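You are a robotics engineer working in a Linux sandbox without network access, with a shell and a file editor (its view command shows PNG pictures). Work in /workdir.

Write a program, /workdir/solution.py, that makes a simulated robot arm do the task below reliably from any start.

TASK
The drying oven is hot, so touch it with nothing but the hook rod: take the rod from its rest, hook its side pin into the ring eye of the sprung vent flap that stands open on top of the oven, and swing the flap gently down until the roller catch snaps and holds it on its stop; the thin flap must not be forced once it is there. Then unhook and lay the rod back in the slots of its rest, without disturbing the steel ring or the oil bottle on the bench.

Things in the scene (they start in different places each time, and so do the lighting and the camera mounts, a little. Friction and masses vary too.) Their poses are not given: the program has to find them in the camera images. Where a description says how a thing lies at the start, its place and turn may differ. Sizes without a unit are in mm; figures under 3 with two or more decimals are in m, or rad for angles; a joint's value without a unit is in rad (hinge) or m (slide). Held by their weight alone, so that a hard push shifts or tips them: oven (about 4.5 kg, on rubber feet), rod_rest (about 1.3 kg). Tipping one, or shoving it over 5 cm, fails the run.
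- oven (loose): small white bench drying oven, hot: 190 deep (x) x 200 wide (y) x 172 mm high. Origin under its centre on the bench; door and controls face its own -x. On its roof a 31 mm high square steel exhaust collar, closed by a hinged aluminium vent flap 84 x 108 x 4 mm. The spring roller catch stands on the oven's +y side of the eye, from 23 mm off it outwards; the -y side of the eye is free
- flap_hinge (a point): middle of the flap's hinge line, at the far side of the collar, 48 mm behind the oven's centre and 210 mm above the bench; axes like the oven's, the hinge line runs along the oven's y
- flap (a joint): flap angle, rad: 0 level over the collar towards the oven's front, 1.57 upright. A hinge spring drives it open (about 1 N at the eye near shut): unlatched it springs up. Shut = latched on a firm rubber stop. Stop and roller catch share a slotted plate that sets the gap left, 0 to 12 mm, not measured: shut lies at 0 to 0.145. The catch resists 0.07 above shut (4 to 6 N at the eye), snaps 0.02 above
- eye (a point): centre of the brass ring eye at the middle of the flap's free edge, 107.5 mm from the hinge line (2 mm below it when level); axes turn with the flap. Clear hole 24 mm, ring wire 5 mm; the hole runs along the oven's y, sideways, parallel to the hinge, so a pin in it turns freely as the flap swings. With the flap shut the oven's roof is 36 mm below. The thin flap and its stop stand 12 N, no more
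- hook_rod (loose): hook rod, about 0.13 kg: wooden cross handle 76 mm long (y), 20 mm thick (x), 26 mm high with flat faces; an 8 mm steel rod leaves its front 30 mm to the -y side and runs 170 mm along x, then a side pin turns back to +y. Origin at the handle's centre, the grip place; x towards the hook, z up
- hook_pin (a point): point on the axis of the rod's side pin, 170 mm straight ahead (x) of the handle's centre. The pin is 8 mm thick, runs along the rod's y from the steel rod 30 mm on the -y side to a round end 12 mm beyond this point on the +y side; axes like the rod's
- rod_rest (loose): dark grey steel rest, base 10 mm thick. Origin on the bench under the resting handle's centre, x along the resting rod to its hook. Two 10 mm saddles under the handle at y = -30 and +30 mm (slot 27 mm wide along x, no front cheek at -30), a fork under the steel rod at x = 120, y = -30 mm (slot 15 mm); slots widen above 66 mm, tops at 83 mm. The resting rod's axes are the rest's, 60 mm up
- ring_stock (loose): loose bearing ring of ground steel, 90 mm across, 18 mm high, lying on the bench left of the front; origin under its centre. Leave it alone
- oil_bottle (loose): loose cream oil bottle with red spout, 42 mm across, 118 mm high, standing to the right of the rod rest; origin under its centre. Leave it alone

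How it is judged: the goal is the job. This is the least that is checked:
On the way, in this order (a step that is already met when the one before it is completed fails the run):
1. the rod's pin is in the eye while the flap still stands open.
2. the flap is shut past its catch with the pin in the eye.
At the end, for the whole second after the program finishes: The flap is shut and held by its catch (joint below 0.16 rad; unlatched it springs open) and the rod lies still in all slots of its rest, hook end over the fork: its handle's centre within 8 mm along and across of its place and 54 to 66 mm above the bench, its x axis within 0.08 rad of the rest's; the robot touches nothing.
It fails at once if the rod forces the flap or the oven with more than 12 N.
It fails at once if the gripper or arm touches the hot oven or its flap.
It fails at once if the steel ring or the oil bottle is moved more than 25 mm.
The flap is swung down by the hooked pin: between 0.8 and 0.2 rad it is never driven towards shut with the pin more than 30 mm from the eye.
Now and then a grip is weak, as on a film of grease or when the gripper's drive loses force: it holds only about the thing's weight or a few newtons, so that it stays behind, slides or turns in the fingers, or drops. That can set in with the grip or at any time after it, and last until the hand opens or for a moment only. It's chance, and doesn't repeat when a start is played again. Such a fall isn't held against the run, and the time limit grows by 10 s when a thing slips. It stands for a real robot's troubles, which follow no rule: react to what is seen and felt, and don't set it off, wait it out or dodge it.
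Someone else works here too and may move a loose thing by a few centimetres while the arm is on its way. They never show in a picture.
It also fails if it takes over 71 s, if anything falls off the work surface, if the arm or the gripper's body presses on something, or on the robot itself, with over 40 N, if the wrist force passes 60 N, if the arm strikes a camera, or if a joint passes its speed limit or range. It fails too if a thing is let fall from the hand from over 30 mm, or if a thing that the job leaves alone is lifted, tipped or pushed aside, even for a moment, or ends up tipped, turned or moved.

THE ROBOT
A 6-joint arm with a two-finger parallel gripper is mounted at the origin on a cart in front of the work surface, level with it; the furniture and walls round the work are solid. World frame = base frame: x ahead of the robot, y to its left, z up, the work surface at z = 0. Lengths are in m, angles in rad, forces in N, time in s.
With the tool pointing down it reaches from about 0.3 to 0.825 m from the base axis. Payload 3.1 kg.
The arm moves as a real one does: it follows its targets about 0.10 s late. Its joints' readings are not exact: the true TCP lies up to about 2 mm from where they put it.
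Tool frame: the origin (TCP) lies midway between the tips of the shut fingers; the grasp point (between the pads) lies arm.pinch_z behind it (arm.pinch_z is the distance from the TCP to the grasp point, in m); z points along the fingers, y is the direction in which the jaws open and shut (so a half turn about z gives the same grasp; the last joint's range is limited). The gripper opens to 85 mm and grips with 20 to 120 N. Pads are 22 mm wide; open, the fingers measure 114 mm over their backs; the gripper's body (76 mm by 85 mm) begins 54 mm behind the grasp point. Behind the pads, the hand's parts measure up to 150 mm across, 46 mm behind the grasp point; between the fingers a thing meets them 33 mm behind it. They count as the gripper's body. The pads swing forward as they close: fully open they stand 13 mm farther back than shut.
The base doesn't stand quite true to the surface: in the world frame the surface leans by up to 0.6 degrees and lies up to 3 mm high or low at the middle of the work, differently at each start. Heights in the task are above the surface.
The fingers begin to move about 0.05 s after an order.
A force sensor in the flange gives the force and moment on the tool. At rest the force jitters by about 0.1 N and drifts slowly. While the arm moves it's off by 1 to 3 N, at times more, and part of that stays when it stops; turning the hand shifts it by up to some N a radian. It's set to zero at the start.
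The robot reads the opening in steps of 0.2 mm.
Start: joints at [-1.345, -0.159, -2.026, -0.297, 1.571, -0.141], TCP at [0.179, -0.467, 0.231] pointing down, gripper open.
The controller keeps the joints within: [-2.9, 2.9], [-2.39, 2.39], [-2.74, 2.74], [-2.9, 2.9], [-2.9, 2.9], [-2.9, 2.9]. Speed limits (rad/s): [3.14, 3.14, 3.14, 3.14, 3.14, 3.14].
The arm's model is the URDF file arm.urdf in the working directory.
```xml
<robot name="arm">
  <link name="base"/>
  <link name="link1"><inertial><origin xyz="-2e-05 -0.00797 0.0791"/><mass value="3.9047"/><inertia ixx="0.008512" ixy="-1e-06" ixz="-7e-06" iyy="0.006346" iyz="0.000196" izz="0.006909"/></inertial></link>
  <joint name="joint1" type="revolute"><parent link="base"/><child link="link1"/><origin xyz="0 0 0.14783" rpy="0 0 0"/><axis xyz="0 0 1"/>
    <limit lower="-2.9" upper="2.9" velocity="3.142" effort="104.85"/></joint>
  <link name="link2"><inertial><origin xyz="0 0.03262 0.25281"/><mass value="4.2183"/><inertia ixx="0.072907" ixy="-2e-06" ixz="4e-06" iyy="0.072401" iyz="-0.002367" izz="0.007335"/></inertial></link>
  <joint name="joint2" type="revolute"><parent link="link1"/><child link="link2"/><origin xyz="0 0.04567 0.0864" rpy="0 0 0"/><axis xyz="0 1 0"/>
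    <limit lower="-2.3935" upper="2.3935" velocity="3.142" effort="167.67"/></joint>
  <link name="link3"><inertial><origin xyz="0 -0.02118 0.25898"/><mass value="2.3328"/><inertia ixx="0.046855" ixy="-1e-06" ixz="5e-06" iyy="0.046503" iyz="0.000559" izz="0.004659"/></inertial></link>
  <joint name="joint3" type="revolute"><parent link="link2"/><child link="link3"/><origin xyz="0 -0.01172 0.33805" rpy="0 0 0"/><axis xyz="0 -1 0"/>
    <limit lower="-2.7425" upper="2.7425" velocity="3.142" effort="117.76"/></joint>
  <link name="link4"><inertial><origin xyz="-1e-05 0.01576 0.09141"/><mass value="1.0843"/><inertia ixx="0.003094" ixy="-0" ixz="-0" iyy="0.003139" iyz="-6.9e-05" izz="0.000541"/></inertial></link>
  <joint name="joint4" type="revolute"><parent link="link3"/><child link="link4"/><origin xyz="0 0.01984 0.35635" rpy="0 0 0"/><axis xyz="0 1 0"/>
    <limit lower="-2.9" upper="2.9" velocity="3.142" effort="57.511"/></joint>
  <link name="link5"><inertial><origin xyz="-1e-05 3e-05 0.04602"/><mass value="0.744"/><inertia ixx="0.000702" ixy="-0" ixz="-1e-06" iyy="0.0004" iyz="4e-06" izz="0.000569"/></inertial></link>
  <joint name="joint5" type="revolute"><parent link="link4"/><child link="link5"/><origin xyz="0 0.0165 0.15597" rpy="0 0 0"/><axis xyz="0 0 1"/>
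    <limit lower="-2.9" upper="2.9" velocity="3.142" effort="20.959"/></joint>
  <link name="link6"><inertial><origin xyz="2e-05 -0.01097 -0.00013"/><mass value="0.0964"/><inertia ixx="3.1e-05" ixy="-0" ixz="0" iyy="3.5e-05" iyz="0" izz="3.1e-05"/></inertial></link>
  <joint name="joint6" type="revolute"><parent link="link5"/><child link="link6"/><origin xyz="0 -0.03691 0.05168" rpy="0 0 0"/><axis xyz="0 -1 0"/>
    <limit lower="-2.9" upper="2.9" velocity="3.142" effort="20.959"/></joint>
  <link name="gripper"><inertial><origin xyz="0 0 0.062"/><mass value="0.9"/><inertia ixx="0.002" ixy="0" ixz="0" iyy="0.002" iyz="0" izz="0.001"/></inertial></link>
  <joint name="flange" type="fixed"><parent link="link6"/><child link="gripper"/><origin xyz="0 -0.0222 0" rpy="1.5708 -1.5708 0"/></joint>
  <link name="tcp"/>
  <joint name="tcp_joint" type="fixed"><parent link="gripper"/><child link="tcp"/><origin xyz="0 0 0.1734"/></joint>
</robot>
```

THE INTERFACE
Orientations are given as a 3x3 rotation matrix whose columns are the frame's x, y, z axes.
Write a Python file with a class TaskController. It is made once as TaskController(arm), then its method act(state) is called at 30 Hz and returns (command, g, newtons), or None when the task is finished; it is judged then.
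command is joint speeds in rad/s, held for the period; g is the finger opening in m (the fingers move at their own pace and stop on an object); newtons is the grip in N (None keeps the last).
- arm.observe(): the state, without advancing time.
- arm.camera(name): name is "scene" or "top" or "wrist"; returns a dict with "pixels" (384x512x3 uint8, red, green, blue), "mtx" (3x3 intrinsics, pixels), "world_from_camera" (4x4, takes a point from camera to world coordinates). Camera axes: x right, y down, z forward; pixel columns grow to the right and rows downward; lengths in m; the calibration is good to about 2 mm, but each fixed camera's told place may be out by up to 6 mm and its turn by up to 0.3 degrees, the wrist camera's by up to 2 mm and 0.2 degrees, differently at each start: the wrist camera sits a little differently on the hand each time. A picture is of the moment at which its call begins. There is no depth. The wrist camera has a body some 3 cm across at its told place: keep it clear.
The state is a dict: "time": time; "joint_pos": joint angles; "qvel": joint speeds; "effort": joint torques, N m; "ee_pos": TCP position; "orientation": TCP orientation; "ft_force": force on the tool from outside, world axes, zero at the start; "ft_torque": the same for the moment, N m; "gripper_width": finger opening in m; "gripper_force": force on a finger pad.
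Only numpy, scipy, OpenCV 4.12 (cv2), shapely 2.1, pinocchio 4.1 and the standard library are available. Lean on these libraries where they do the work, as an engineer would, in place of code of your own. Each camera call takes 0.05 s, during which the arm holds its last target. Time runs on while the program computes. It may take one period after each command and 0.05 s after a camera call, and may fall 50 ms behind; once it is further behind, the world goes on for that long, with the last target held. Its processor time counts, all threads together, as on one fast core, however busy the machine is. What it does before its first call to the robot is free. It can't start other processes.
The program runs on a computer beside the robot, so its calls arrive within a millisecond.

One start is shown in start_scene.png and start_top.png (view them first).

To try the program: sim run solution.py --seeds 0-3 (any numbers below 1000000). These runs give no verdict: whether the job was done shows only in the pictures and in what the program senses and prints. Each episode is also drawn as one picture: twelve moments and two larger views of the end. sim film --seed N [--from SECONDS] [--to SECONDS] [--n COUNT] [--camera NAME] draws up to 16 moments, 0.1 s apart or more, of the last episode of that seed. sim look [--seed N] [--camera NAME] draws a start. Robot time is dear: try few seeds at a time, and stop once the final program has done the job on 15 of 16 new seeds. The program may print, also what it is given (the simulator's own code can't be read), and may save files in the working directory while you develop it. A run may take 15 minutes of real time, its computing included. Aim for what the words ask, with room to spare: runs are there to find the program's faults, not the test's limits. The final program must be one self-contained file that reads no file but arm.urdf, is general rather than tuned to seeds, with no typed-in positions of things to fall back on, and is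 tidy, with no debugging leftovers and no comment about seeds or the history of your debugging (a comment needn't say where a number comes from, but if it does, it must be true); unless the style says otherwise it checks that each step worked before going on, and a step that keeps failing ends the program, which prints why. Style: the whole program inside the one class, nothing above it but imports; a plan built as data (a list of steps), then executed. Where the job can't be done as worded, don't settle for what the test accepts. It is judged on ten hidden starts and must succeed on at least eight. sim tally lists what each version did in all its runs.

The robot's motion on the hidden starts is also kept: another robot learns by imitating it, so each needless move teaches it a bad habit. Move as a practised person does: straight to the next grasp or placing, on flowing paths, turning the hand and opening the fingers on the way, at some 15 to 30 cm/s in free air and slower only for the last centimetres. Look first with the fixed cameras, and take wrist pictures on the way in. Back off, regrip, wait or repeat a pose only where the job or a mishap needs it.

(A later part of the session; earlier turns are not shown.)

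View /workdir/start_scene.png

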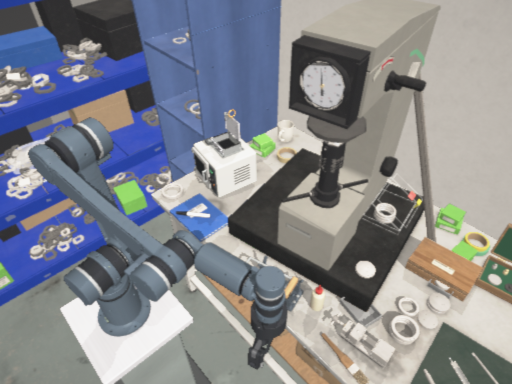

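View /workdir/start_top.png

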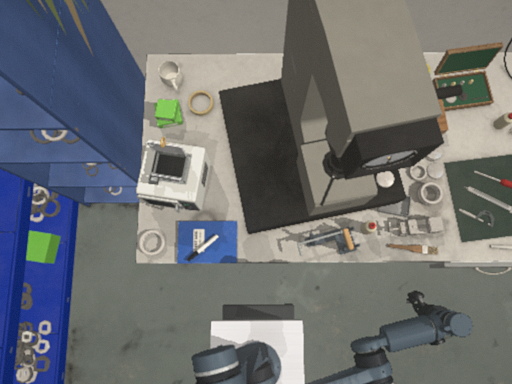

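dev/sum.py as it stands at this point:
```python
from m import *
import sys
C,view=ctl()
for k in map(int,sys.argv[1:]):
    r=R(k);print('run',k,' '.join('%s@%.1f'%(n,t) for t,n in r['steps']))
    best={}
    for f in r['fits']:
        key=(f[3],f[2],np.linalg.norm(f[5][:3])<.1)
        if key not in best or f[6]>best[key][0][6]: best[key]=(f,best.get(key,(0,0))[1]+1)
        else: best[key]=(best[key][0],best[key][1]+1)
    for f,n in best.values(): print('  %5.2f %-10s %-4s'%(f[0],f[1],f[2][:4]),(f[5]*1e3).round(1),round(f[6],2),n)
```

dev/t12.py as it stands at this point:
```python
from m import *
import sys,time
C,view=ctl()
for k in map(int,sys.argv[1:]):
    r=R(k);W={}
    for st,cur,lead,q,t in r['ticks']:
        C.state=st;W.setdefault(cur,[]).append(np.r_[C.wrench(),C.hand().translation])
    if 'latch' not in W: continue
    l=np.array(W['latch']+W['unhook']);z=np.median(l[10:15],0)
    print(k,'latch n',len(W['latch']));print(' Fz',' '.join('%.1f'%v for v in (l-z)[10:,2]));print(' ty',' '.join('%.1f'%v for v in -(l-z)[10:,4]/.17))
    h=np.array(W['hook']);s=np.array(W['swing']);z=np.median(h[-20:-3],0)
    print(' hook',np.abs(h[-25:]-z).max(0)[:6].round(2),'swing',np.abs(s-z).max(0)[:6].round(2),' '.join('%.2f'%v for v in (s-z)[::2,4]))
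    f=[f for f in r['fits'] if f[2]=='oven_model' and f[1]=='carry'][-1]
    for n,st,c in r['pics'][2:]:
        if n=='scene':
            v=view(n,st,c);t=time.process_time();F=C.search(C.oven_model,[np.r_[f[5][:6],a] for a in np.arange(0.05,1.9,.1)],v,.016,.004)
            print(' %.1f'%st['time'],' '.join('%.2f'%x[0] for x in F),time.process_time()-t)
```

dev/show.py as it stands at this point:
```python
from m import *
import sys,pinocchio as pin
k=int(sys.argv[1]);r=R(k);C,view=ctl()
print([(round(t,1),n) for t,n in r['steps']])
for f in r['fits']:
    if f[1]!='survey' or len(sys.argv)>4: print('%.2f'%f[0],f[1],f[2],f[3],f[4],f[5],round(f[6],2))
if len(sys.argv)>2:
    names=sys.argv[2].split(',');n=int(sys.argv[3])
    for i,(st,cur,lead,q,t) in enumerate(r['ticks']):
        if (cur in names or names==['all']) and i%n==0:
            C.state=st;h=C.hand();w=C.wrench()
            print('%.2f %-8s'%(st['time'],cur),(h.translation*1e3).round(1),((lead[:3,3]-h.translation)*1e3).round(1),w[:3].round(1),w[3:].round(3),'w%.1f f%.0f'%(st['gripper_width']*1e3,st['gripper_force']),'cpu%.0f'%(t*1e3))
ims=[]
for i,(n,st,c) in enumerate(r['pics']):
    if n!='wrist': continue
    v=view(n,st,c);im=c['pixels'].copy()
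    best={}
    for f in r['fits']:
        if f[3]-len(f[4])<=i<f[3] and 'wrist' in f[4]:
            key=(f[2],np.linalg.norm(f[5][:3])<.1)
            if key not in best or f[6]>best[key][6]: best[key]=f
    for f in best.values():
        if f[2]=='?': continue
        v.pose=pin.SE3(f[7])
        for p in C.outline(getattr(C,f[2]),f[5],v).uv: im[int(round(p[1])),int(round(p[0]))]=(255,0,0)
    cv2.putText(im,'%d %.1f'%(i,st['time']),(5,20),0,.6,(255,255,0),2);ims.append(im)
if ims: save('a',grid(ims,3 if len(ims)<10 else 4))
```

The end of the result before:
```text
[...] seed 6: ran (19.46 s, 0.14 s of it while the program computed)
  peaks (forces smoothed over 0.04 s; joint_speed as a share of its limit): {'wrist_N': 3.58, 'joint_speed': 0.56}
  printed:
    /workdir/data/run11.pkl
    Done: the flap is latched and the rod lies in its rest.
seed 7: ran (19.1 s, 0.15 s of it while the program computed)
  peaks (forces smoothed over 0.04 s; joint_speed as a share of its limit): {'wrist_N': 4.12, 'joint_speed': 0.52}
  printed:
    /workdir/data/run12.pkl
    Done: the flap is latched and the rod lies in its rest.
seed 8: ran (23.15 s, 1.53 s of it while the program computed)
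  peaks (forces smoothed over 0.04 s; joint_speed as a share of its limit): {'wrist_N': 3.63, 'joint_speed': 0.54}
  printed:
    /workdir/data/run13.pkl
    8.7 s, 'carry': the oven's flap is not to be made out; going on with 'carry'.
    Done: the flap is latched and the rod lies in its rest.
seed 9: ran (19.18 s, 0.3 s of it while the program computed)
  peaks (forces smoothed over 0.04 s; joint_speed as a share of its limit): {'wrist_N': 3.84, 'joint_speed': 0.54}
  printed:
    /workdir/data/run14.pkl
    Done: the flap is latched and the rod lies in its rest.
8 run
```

```bash
cd /workdir/dev; python3 sum.py 7 8 9 10 11 12 13 14; python3 t12.py 7 8 9 10 11 12 13 14 | grep -v Fz | cut -c1-420; python3 show.py 13 >/dev/null
```

View /workdir/pics/a.png

```text
run 7 survey@0.0 reach@0.0 grip@3.2 lift@3.6 carry@4.3 hook@6.8 swing@8.6 latch@9.8 unhook@11.8 bring back@13.1 lay@15.5 let go@17.1
   0.00 survey     rod_ [ 409.8 -336.8   59.7    0.     0.  1690.5    0. ] 0.91 3
   0.00 survey     oven [ 614.2  258.     1.1    0.     0.   120.1 1479.3] 0.75 6
   1.95 reach      rod_ [ 409.9 -331.7   56.8    0.     0.  1694.9    0. ] 0.88 3
   2.27 reach      rod_ [ 409.7 -331.9   56.9    0.     0.  1693.8    0. ] 0.83 3
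   2.27 reach      rest [ 411.3 -331.6   -3.1    0.     0.  1699.     0. ] 0.6 1
   4.32 lift       rod_ [-0.5  0.5 -0.4  0.1  0.4 -5.4  0. ] 0.96 1
   6.83 carry      rod_ [-0.5  0.4 -0.6 21.1  0.6 -4.5  0. ] 0.91 1
   6.83 carry      oven [ 615.3  263.8   -0.1    0.     0.   115.1 1485.6] 0.86 3
  11.90 unhook     rod_ [-0.5  0.4 -1.6 24.5  1.6 -1.3  0. ] 0.84 1
  15.47 bring back rod_ [-0.6  0.4 -0.2 19.   1.7 -3.5  0. ] 0.92 1
  15.47 bring back rest [ 411.3 -331.4   -3.4    0.     0.  1700.     0. ] 0.71 1
  18.12 let go     rod_ [ 412.  -331.2   57.2    0.     0.  1704.5    0. ] 0.9 3
run 8 survey@0.0 reach@0.0 grip@3.5 lift@3.8 carry@4.5 hook@7.0 swing@8.8 latch@10.1 unhook@12.1 bring back@13.4 lay@15.9 let go@17.6
   0.00 survey     rod_ [ 404.4 -306.1   59.7    0.     0.  1763.     0. ] 0.93 3
   0.00 survey     oven [ 629.3  224.5    0.2    0.     0.   -37.  1674. ] 0.69 6
   2.20 reach      rod_ [ 412.9 -307.5   62.9    0.     0.  1773.1    0. ] 0.83 3
   2.48 reach      rod_ [ 412.8 -307.8   63.2    0.     0.  1773.     0. ] 0.84 3
   2.48 reach      rest [ 413.1 -308.2    3.2    0.     0.  1772.9    0. ] 0.83 1
   4.47 lift       rod_ [-0.3  1.4 -1.5  3.5  0.1 -6.3  0. ] 0.91 1
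   6.98 carry      rod_ [-0.2  1.4 -2.7 16.4  0.2 -8.2  0. ] 0.95 1
   6.98 carry      oven [ 636.9  225.4   -0.1    0.     0.   -36.3 1660.1] 0.87 3
  12.25 unhook     rod_ [-0.4  1.5 -2.3 11.4  0.6 -6.7  0. ] 0.86 1
  15.88 bring back rod_ [-0.4  1.4 -1.5  8.2  0.4 -3.5  0. ] 0.9 1
  15.88 bring back rest [ 413.1 -307.6    1.8    0.     0.  1776.4    0. ] 0.8 1
  18.57 let go     rod_ [ 414.  -307.7   63.1    0.     0.  1779.6    0. ] 0.87 3
run 9 survey@0.0 reach@0.0 grip@3.5 lift@3.9 carry@4.6 hook@7.2 swing@9.0 latch@10.2 unhook@12.2 bring back@13.5 lay@16.0 let go@17.7
   0.00 survey     rod_ [ 421.4 -317.3   59.6    0.     0.  1852.1    0. ] 0.84 3
   0.00 survey     oven [ 638.   305.9    2.     0.     0.    80.9 1479.4] 0.64 6
   2.23 reach      rod_ [ 425.9 -318.5   57.8    0.     0.  1853.9    0. ] 0.87 3
   2.55 reach      rod_ [ 425.6 -318.6   58.     0.     0.  1847.1    0. ] 0.77 3
   2.55 reach      rest [ 427.3 -319.2   -2.     0.     0.  1858.8    0. ] 0.72 1
   4.57 lift       rod_ [-0.7  1.  -3.3  8.9  0.2 -4.8  0. ] 0.91 1
   7.22 carry      rod_ [-0.9  1.  -3.6 16.8  0.4 -7.   0. ] 0.84 1
   7.22 carry      oven [ 639.7  305.9   -0.8    0.     0.   102.4 1494.8] 0.85 3
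  12.32 unhook     rod_ [-1.1 -0.2 -3.3  8.9  0.   8.1  0. ] 0.89 1
  16.02 bring back rod_ [-0.8  0.9 -2.9 14.5 -0.1 -2.9  0. ] 0.91 1
  16.02 bring back rest [ 426.7 -317.6   -5.1    0.     0.  1858.5    0. ] 0.81 1
  18.70 let go     rod_ [ 427.2 -318.    53.5    0.     0.  1858.9    0. ] 0.75 3
run 10 survey@0.0 reach@0.0 grip@3.3 lift@3.7 carry@4.4 hook@7.0 swing@8.8 latch@10.2 unhook@11.8 bring back@13.1 lay@15.7 let go@17.5
   0.00 survey     rod_ [ 428.7 -289.8   59.6    0.     0.  1787.1    0. ] 0.85 3
   0.00 survey     oven [ 634.5  250.8    0.9    0.     0.  -146.2 1673.5] 0.6 6
   2.03 reach      rod_ [ 424.7 -292.    57.2    0.     0.  1794.9    0. ] 0.8 3
   2.35 reach      rod_ [ 423.5 -292.9   57.8    0.     0.  1789.9    0. ] 0.8 3
   2.35 reach      rest [ 425.1 -293.2   -2.2    0.     0.  1795.9    0. ] 0.82 1
   4.40 lift       rod_ [-0.6  0.4 -0.3 -6.6 -0.1 -8.5  0. ] 0.86 1
   7.05 carry      rod_ [-0.6  0.3 -1.8  1.9  0.  -6.1  0. ] 0.91 1
   7.05 carry      oven [ 632.2  250.7   -2.     0.     0.  -145.7 1659.6] 0.85 3
  11.92 unhook     rod_ [-0.8 -0.6 -1.1 -7.3 -0.2  1.   0. ] 0.85 1
  15.68 bring back rod_ [-0.6  0.3 -0.6 -4.3 -0.4 -7.   0. ] 0.87 1
  15.68 bring back rest [ 424.6 -292.9   -2.4    0.     0.  1793.     0. ] 0.81 1
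  18.47 let go     rod_ [ 426.5 -292.7   57.9    0.     0.  1802.4    0. ] 0.82 3
run 11 survey@0.0 reach@0.0 grip@3.2 lift@3.5 carry@4.2 hook@6.8 swing@8.5 latch@9.9 unhook@11.8 bring back@13.0 lay@15.5 let go@17.1
   0.00 survey     rod_ [ 424.8 -307.6   60.2    0.     0.  1697.7    0. ] 0.9 3
   0.00 survey     oven [ 646.2  250.     1.1    0.     0.   -31.9 1765.6] 0.63 6
   1.84 reach      rod_ [ 422.7 -304.7   64.6    0.     0.  1695.3    0. ] 0.89 3
   2.12 reach      rod_ [ 421.8 -304.8   60.7    0.     0.  1690.9    0. ] 0.8 3
   2.12 reach      rest [ 423.2 -304.5    0.7    0.     0.  1704.5    0. ] 0.74 1
   4.24 lift       rod_ [-1.  -0.3  3.  -1.6  0.4 -2.1  0. ] 0.83 1
   6.76 carry      rod_ [-1.1 -0.4  2.4  8.1  0.5 -0.8  0. ] 0.93 1
   6.76 carry      oven [ 644.7  252.1    3.7    0.     0.   -31.6 1796.7] 0.83 3
  11.89 unhook     rod_ [-1.1 -1.3  3.7  3.9  0.3  3.7  0. ] 0.81 1
  15.49 bring back rod_ [-1.  -0.4  3.6  7.1  0.6 -1.4  0. ] 0.96 1
  15.49 bring back rest [ 423.  -304.8    3.8    0.     0.  1699.2    0. ] 0.82 1
  18.11 let go     rod_ [ 423.3 -304.9   65.3    0.     0.  1700.     0. ] 0.8 3
run 12 survey@0.0 reach@0.0 grip@3.2 lift@3.5 carry@4.2 hook@6.8 swing@8.6 latch@9.7 unhook@11.2 bring back@12.5 lay@15.0 let go@16.8
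   0.00 survey     rod_ [ 405.6 -162.3   59.8    0.     0.  1752.5    0. ] 0.86 3
   0.00 survey     oven [ 638.4  296.3    2.6    0.     0.  -173.6 1546.3] 0.76 6
   1.95 reach      rod_ [ 403.6 -162.1   61.6    0.     0.  1762.7    0. ] 0.94 3
   2.23 reach      rod_ [ 403.4 -162.3   61.8    0.     0.  1758.8    0. ] 0.84 3
   2.23 reach      rest [ 404.4 -162.4    1.8    0.     0.  1762.2    0. ] 0.73 1
   4.25 lift       rod_ [ 0.3  0.4 -2.  -3.5 -0.2 -4.5  0. ] 0.98 1
   6.77 carry      rod_ [ 0.3  0.3 -2.9  9.8 -0.5 -3.   0. ] 0.97 1
   6.77 carry      oven [ 641.5  295.7   -0.8    0.     0.  -156.5 1545. ] 0.83 3
  11.33 unhook     rod_ [ 0.4  0.4 -4.5 15.3 -0.5 -3.7  0. ] 0.94 1
  14.97 bring back rod_ [ 0.3  0.3 -3.1 11.1 -0.5 -2.5  0. ] 0.78 1
  14.97 bring back rest [ 404.3 -161.9   -0.1    0.     0.  1767.     0. ] 0.86 1
  17.75 let go     rod_ [ 404.5 -162.6   62.     0.     0.  1767.7    0. ] 0.78 3
run 13 survey@0.0 reach@0.0 grip@3.9 lift@4.3 carry@5.0 carry@8.7 hook@10.4 swing@12.2 latch@13.6 unhook@15.7 bring back@17.0 lay@19.1 let go@20.8
   0.00 survey     rod_ [ 409.6 -217.8   60.6    0.     0.  1751.5    0. ] 0.91 3
   0.00 survey     oven [ 621.   274.9    0.3    0.     0.   170.4 1721. ] 0.69 6
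   2.63 reach      rod_ [ 411.5 -214.6   59.9    0.     0.  1764.9    0. ] 0.88 3
   2.95 reach      rod_ [ 410.7 -215.4   60.1    0.     0.  1759.6    0. ] 0.8 3
   2.95 reach      rest [ 411.7 -215.8    0.1    0.     0.  1761.2    0. ] 0.87 1
   5.00 lift       rod_ [ 0.5  0.5 -1.4 -2.8 -0.2 -8.3  0. ] 0.97 1
   7.32 carry      rod_ [  0.6   0.6  -2.2  -0.8  -0.6 -10.6   0. ] 0.98 1
   7.32 carry      oven [ 624.2  278.6   -1.4    0.     0.   179.  1711.5] 0.36 6
   7.32 carry      oven [ 619.4  274.8   -2.7    0.     0.   171.4 1748.3] 0.63 3
   7.96 carry      rod_ [  0.6   0.5  -2.3   2.9  -0.8 -10.3   0. ] 0.99 1
   7.96 carry      oven [ 624.1  278.2   -2.     0.     0.   178.5 1711.5] 0.37 6
   7.96 carry      oven [ 619.2  274.7   -5.8    0.     0.   175.9 1761.8] 0.63 3
   8.65 carry      rod_ [  0.6   0.5  -2.2   5.8  -1.  -10.4   0. ] 1.0 1
   8.65 carry      oven [ 622.6  277.8   -2.5    0.     0.   177.2 1734.8] 0.38 6
   8.65 carry      oven [ 618.3  274.1   -1.2    0.     0.   179.3 1752.3] 0.64 3
   9.22 carry      rod_ [ 0.6  0.5 -2.3  7.8 -1.3 -9.9  0. ] 1.0 1
   9.22 carry      oven [ 621.9  277.6   -1.8    0.     0.   179.8 1735.8] 0.45 6
   9.22 carry      oven [ 619.6  274.6   -4.5    0.     0.   181.2 1749.1] 0.63 3
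   9.81 carry      rod_ [  0.6   0.5  -2.1   9.3  -1.5 -10.2   0. ] 0.99 1
   9.81 carry      oven [ 622.4  277.7   -2.2    0.     0.   177.4 1735.7] 0.39 6
   9.81 carry      oven [ 620.3  275.4   -7.4    0.     0.   171.4 1757.3] 0.64 3
  10.45 carry      rod_ [  0.6   0.5  -2.   11.4  -1.6 -10.1   0. ] 0.98 1
  10.45 carry      oven [ 621.3  277.6   -1.     0.     0.   176.9 1739.6] 0.75 3
  15.82 unhook     rod_ [ 0.4  0.5 -2.1 11.9 -1.1 -8.7  0. ] 0.87 1
  19.12 bring back rod_ [ 0.5  0.5 -1.3  6.3 -1.5 -7.7  0. ] 0.93 1
  19.12 bring back rest [ 411.7 -215.5   -1.2    0.     0.  1763.8    0. ] 0.87 1
  21.80 let go     rod_ [ 412.1 -215.7   60.7    0.     0.  1768.5    0. ] 0.84 3
run 14 survey@0.0 reach@0.0 grip@3.4 lift@3.7 carry@4.4 hook@6.8 swing@8.6 latch@9.9 unhook@11.6 bring back@12.9 lay@15.1 let go@16.9
   0.00 survey     rod_ [ 429.1 -264.6   60.     0.     0.  1744.3    0. ] 0.91 3
   0.00 survey     oven [ 636.9  263.4    0.6    0.     0.   194.5 1698.7] 0.7 6
   2.07 reach      rod_ [ 423.2 -267.1   60.1    0.     0.  1752.7    0. ] 0.8 3
   2.38 reach      rod_ [ 422.9 -267.5   60.2    0.     0.  1751.6    0. ] 0.9 3
   2.38 reach      rest [ 423.7 -267.9    0.2    0.     0.  1755.6    0. ] 0.73 1
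   4.43 lift       rod_ [-1.1  0.6 -1.1 -7.5 -0.6 -2.3  0. ] 0.95 1
   6.82 carry      rod_ [-1.   0.6 -2.3 -2.7 -0.5 -7.3  0. ] 0.96 1
   6.82 carry      oven [ 630.6  262.7   -2.1    0.     0.   190.4 1701. ] 0.83 3
  11.72 unhook     rod_ [-1.1  0.6 -1.3 -2.8 -0.1 -2.1  0. ] 0.81 1
  15.12 bring back rod_ [ -1.1   0.6  -1.2 -11.6  -0.9  -3.1   0. ] 0.94 1
  15.12 bring back rest [ 423.6 -268.    -0.8    0.     0.  1757.7    0. ] 0.74 1
  17.83 let go     rod_ [ 425.2 -267.7   61.2    0.     0.  1762.7    0. ] 0.76 3
7 latch n 60
 ty -0.0 -0.0 -0.0 0.0 0.0 0.1 0.1 0.1 0.1 0.1 0.1 0.1 0.1 0.1 0.1 0.1 0.1 0.2 0.1 -0.1 0.1 0.1 0.1 0.1 0.1 0.1 0.2 0.2 0.2 0.2 0.3 0.1 0.1 0.2 0.2 0.6 1.1 1.5 2.0 2.4 2.7 3.0 3.1 4.4 4.2 2.8 1.2 -0.5 1.8 0.7 0.7 0.9 0.6 0.8 0.3 0.1 0.1 -0.0 -0.1 0.3 1.4 1.3 -0.3 -1.3 -0.9 -1.1 -1.1 -1.2 -1.1 -1.2 -1.2 -1.4 -1.2 -1.1 -1.1 -1.2 -1.1 -1.2 -1.1 -1.2 -1.3 -1.2 -0.6 -0.8 -1.1 -1.3 -1.2
 hook [0.98 0.96 0.77 0.03 0.05 0.01] swing [2.71 1.5  1.86 0.07 0.22 0.05] -0.00 0.00 -0.01 -0.01 -0.05 -0.05 -0.14 -0.15 -0.14 -0.15 -0.16 -0.16 -0.17 -0.18 -0.19 -0.18 -0.19
 13.1 0.68 0.64 0.43 0.44 0.34 0.30 0.31 0.32 0.38 0.42 0.39 0.38 0.36 0.35 0.35 0.35 0.35 0.35 0.36 0.07329590699999988
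8 latch n 62
 ty -0.0 0.0 -0.0 -0.0 0.0 0.1 0.1 0.1 0.1 0.1 0.0 0.1 0.1 0.1 0.1 0.1 -0.1 0.0 0.0 -0.0 -0.0 -0.1 -0.2 -0.1 -0.1 -0.2 -0.2 -0.2 -0.2 -0.2 -0.2 -0.2 -0.1 -0.1 -0.0 -0.0 0.1 0.9 1.3 1.8 2.4 2.5 2.6 3.8 4.1 4.4 4.5 2.9 0.9 0.6 1.7 1.0 1.1 1.2 1.1 1.1 0.7 0.3 0.2 0.1 -0.0 0.5 1.6 1.6 -0.2 -1.2 -1.0 -1.0 -1.1 -1.1 -1.1 -1.1 -1.1 -1.2 -1.1 -1.1 -1.1 -1.1 -1.1 -1.1 -1.0 -1.1 -1.2 -1.1 -0.6 -0.7 -0.8 -1.2 -1.1
 hook [0.83 1.63 1.23 0.03 0.05 0.02] swing [1.98 1.14 1.77 0.05 0.21 0.05] 0.01 -0.01 -0.02 -0.01 -0.09 -0.06 -0.11 -0.12 -0.11 -0.11 -0.11 -0.13 -0.15 -0.15 -0.17 -0.17 -0.19 -0.19 -0.19 -0.18
 13.4 0.66 0.62 0.43 0.44 0.33 0.30 0.31 0.29 0.31 0.35 0.36 0.37 0.33 0.32 0.31 0.32 0.32 0.33 0.33 0.06548809500000008
9 latch n 61
 ty -0.0 -0.1 -0.0 0.1 0.1 0.1 0.2 0.3 0.2 0.2 0.3 0.2 0.2 0.2 0.3 0.2 0.1 0.2 0.2 0.2 -0.0 -0.1 0.2 0.3 0.1 0.2 0.1 0.1 0.1 0.2 0.2 0.1 0.3 0.2 0.3 0.2 1.0 1.3 1.5 2.0 2.3 2.4 2.5 3.2 4.2 4.0 3.4 1.6 0.2 2.1 1.0 0.6 1.3 0.8 0.7 0.5 -0.0 -0.1 -0.2 -0.3 -0.4 0.0 0.7 -0.6 -1.4 -1.4 -1.1 -1.2 -1.2 -1.2 -1.0 -1.0 -1.2 -1.1 -1.2 -1.3 -1.2 -1.3 -1.3 -1.2 -1.1 -1.2 -1.3 -1.2 -0.6 -1.0 -1.0 -1.3 -1.3
 hook [0.76 0.85 1.56 0.03 0.05 0.02] swing [1.45 1.16 1.56 0.07 0.22 0.05] 0.05 -0.01 -0.03 -0.03 -0.07 -0.09 -0.16 -0.16 -0.15 -0.20 -0.18 -0.19 -0.18 -0.17 -0.19 -0.22 -0.19
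 13.5 0.74 0.65 0.45 0.45 0.34 0.34 0.34 0.36 0.42 0.43 0.40 0.40 0.40 0.38 0.39 0.37 0.38 0.37 0.37 0.06663510500000003
10 latch n 49
 ty -0.0 -0.1 -0.0 0.0 0.1 0.1 0.1 0.2 0.2 0.3 0.3 0.3 0.3 0.2 0.2 0.3 0.4 0.3 0.3 0.3 0.3 0.3 0.3 0.4 0.3 1.0 1.4 1.5 1.6 1.7 3.0 3.4 3.8 4.3 4.1 2.5 0.8 -0.1 1.3 0.3 0.7 0.8 0.6 0.8 0.4 0.1 0.0 -0.1 -0.2 0.2 0.6 -0.9 -0.8 -0.7 -0.9 -1.0 -1.0 -1.0 -0.9 -1.0 -1.3 -0.8 -0.8 -0.9 -0.9 -0.9 -1.0 -0.9 -0.9 -1.0 -1.0 -0.4 -0.6 -0.7 -1.1 -1.0
 hook [0.82 1.15 1.1  0.02 0.03 0.02] swing [2.3  1.22 1.93 0.07 0.22 0.07] 0.01 -0.00 -0.02 -0.01 -0.08 -0.04 -0.14 -0.14 -0.15 -0.13 -0.15 -0.15 -0.14 -0.15 -0.16 -0.17 -0.18 -0.18 -0.19 -0.19
 13.1 0.64 0.69 0.55 0.43 0.38 0.31 0.30 0.27 0.31 0.34 0.33 0.32 0.34 0.34 0.32 0.30 0.30 0.30 0.28 0.06724050000000004
11 latch n 55
 ty -0.0 -0.0 0.0 -0.0 0.1 0.0 0.2 0.2 0.2 0.3 0.3 0.3 0.3 0.2 0.3 0.0 0.1 0.2 0.1 0.1 0.0 -0.0 -0.0 -0.1 -0.0 -0.0 -0.0 0.0 0.1 0.7 1.2 1.5 1.6 1.9 2.0 2.9 3.3 3.6 4.2 4.4 4.3 3.1 1.1 -0.2 1.3 0.6 1.0 0.9 0.6 1.2 0.7 0.6 0.7 0.7 0.4 0.4 1.3 -0.1 -1.0 -1.1 -1.1 -1.3 -1.2 -1.1 -0.2 -1.2 -1.1 -1.0 -1.1 -1.0 -1.1 -1.0 -1.1 -1.0 -1.0 -1.1 -1.1 -0.7 -0.8 -0.8 -1.3 -1.2
 hook [0.82 1.   0.85 0.1  0.05 0.02] swing [2.05 1.13 1.28 0.06 0.21 0.05] 0.00 -0.01 -0.01 -0.02 -0.08 -0.07 -0.10 -0.10 -0.13 -0.14 -0.13 -0.14 -0.13 -0.16 -0.15 -0.15 -0.18 -0.18 -0.20 -0.19 -0.21
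 13.0 0.61 0.67 0.50 0.44 0.38 0.27 0.29 0.26 0.29 0.32 0.34 0.35 0.35 0.33 0.32 0.32 0.30 0.30 0.30 0.07039658900000001
12 latch n 44
 ty -0.0 -0.3 -0.0 0.0 0.0 -0.1 -0.0 0.0 -0.0 -0.0 -0.0 -0.0 -0.1 -0.0 -0.1 0.2 0.0 0.1 0.0 -0.0 -0.0 -0.1 -0.2 0.5 1.2 1.2 1.4 1.5 1.3 1.1 0.6 -2.0 1.0 0.1 0.2 0.9 0.6 0.6 0.7 0.9 0.8 0.7 0.7 1.3 1.7 1.9 0.8 -1.7 -0.7 -0.6 -0.7 -0.8 -0.8 -0.8 -0.8 -0.8 -0.8 -0.8 -0.8 -0.7 -0.7 -0.7 -0.7 -0.8 -0.8 -0.8 -0.4 -0.6 -0.6 -1.0 -0.9
 hook [1.01 0.9  1.75 0.03 0.06 0.03] swing [1.91 1.77 2.33 0.09 0.31 0.07] -0.00 0.01 -0.01 -0.01 -0.08 -0.04 -0.24 -0.31 -0.23 -0.23 -0.24 -0.22 -0.21 -0.21 -0.20 -0.20 -0.18 -0.16
 12.5 0.62 0.70 0.59 0.42 0.44 0.35 0.34 0.28 0.32 0.34 0.32 0.34 0.35 0.34 0.33 0.33 0.32 0.30 0.30 0.06840950400000012
13 latch n 64
 ty -0.0 -0.0 -0.0 0.0 0.0 0.0 -0.0 0.0 -0.0 0.0 0.0 0.1 0.1 0.1 0.1 -0.1 -0.1 -0.0 -0.1 -0.1 -0.2 -0.2 -0.2 -0.2 -0.1 -0.2 -0.1 -0.1 -0.1 -0.2 -0.1 -0.1 -0.1 -0.1 -0.0 -0.1 -0.0 0.5 1.0 1.4 2.0 2.5 3.0 3.3 3.5 3.8 3.9 4.9 4.0 2.1 0.1 2.1 1.0 0.7 0.8 0.5 0.6 0.3 0.3 0.1 0.0 0.0 -0.1 0.3 1.4 1.4 -0.1 -1.3 -1.3 -0.9 -1.1 -1.2 -1.2 -1.3 -1.1 -1.2 -1.2 -1.1 -1.1 -1.2 -1.1 -1.1 -1.1 -1.1 -1.2 -1.3 -0.6 -0.9 -1.0 -1.4 -1.3
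 hook [1.03 1.08 0.98 0.03 0.05 0.01] swing [1.59 2.28 1.33 0.05 0.22 0.06] -0.00 -0.01 -0.03 -0.01 -0.06 -0.06 -0.07 -0.08 -0.09 -0.13 -0.11 -0.11 -0.12 -0.13 -0.15 -0.15 -0.17 -0.18 -0.18 -0.20 -0.22
 7.6 0.35 0.34 0.33 0.32 0.32 0.28 0.28 0.25 0.31 0.31 0.32 0.35 0.32 0.31 0.33 0.38 0.51 0.56 0.51 0.06731602600000008
 8.3 0.35 0.34 0.33 0.31 0.31 0.28 0.28 0.25 0.29 0.32 0.27 0.35 0.35 0.30 0.30 0.41 0.54 0.55 0.50 0.06665475899999995
 8.9 0.35 0.34 0.33 0.31 0.31 0.28 0.28 0.24 0.31 0.31 0.32 0.36 0.31 0.32 0.33 0.36 0.51 0.56 0.52 0.06613951499999993
 9.5 0.35 0.34 0.33 0.31 0.32 0.29 0.27 0.25 0.31 0.31 0.33 0.36 0.31 0.32 0.33 0.36 0.51 0.57 0.52 0.06587187700000019
 10.1 0.35 0.34 0.33 0.31 0.31 0.28 0.28 0.26 0.28 0.32 0.27 0.36 0.34 0.30 0.31 0.39 0.52 0.56 0.51 0.06569359800000019
 17.0 0.68 0.59 0.43 0.44 0.31 0.29 0.33 0.37 0.42 0.42 0.39 0.37 0.36 0.35 0.35 0.34 0.35 0.35 0.35 0.0667661970000002
14 latch n 49
 ty -0.0 -0.0 -0.0 0.0 0.0 0.1 0.2 0.2 0.2 0.2 0.3 0.3 0.3 0.3 0.3 0.1 0.1 0.1 0.0 -0.0 -0.1 -0.1 -0.1 -0.2 -0.1 0.6 1.1 1.5 2.2 2.8 3.3 3.8 4.1 4.1 3.8 2.2 0.4 0.4 0.2 -0.6 -0.1 -0.5 -0.5 -0.3 -0.3 -0.4 -0.3 -0.3 -0.1 0.3 1.4 -0.1 -1.2 -1.2 -1.1 -1.0 -1.1 -1.2 -1.2 -1.2 -1.4 -1.2 -1.2 -1.1 -1.1 -1.1 -1.1 -1.1 -1.1 -1.2 -1.2 -1.2 -0.6 -0.9 -1.0 -1.4 -1.3
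 hook [0.74 0.92 1.34 0.03 0.04 0.01] swing [2.12 1.35 1.53 0.1  0.22 0.07] 0.00 -0.00 -0.03 -0.02 -0.06 -0.06 -0.06 -0.06 -0.10 -0.07 -0.10 -0.12 -0.12 -0.13 -0.14 -0.16 -0.17 -0.19 -0.20 -0.22
 12.9 0.58 0.67 0.57 0.42 0.43 0.32 0.34 0.39 0.41 0.40 0.38 0.38 0.36 0.35 0.35 0.35 0.35 0.35 0.35 0.062362998999999864
```

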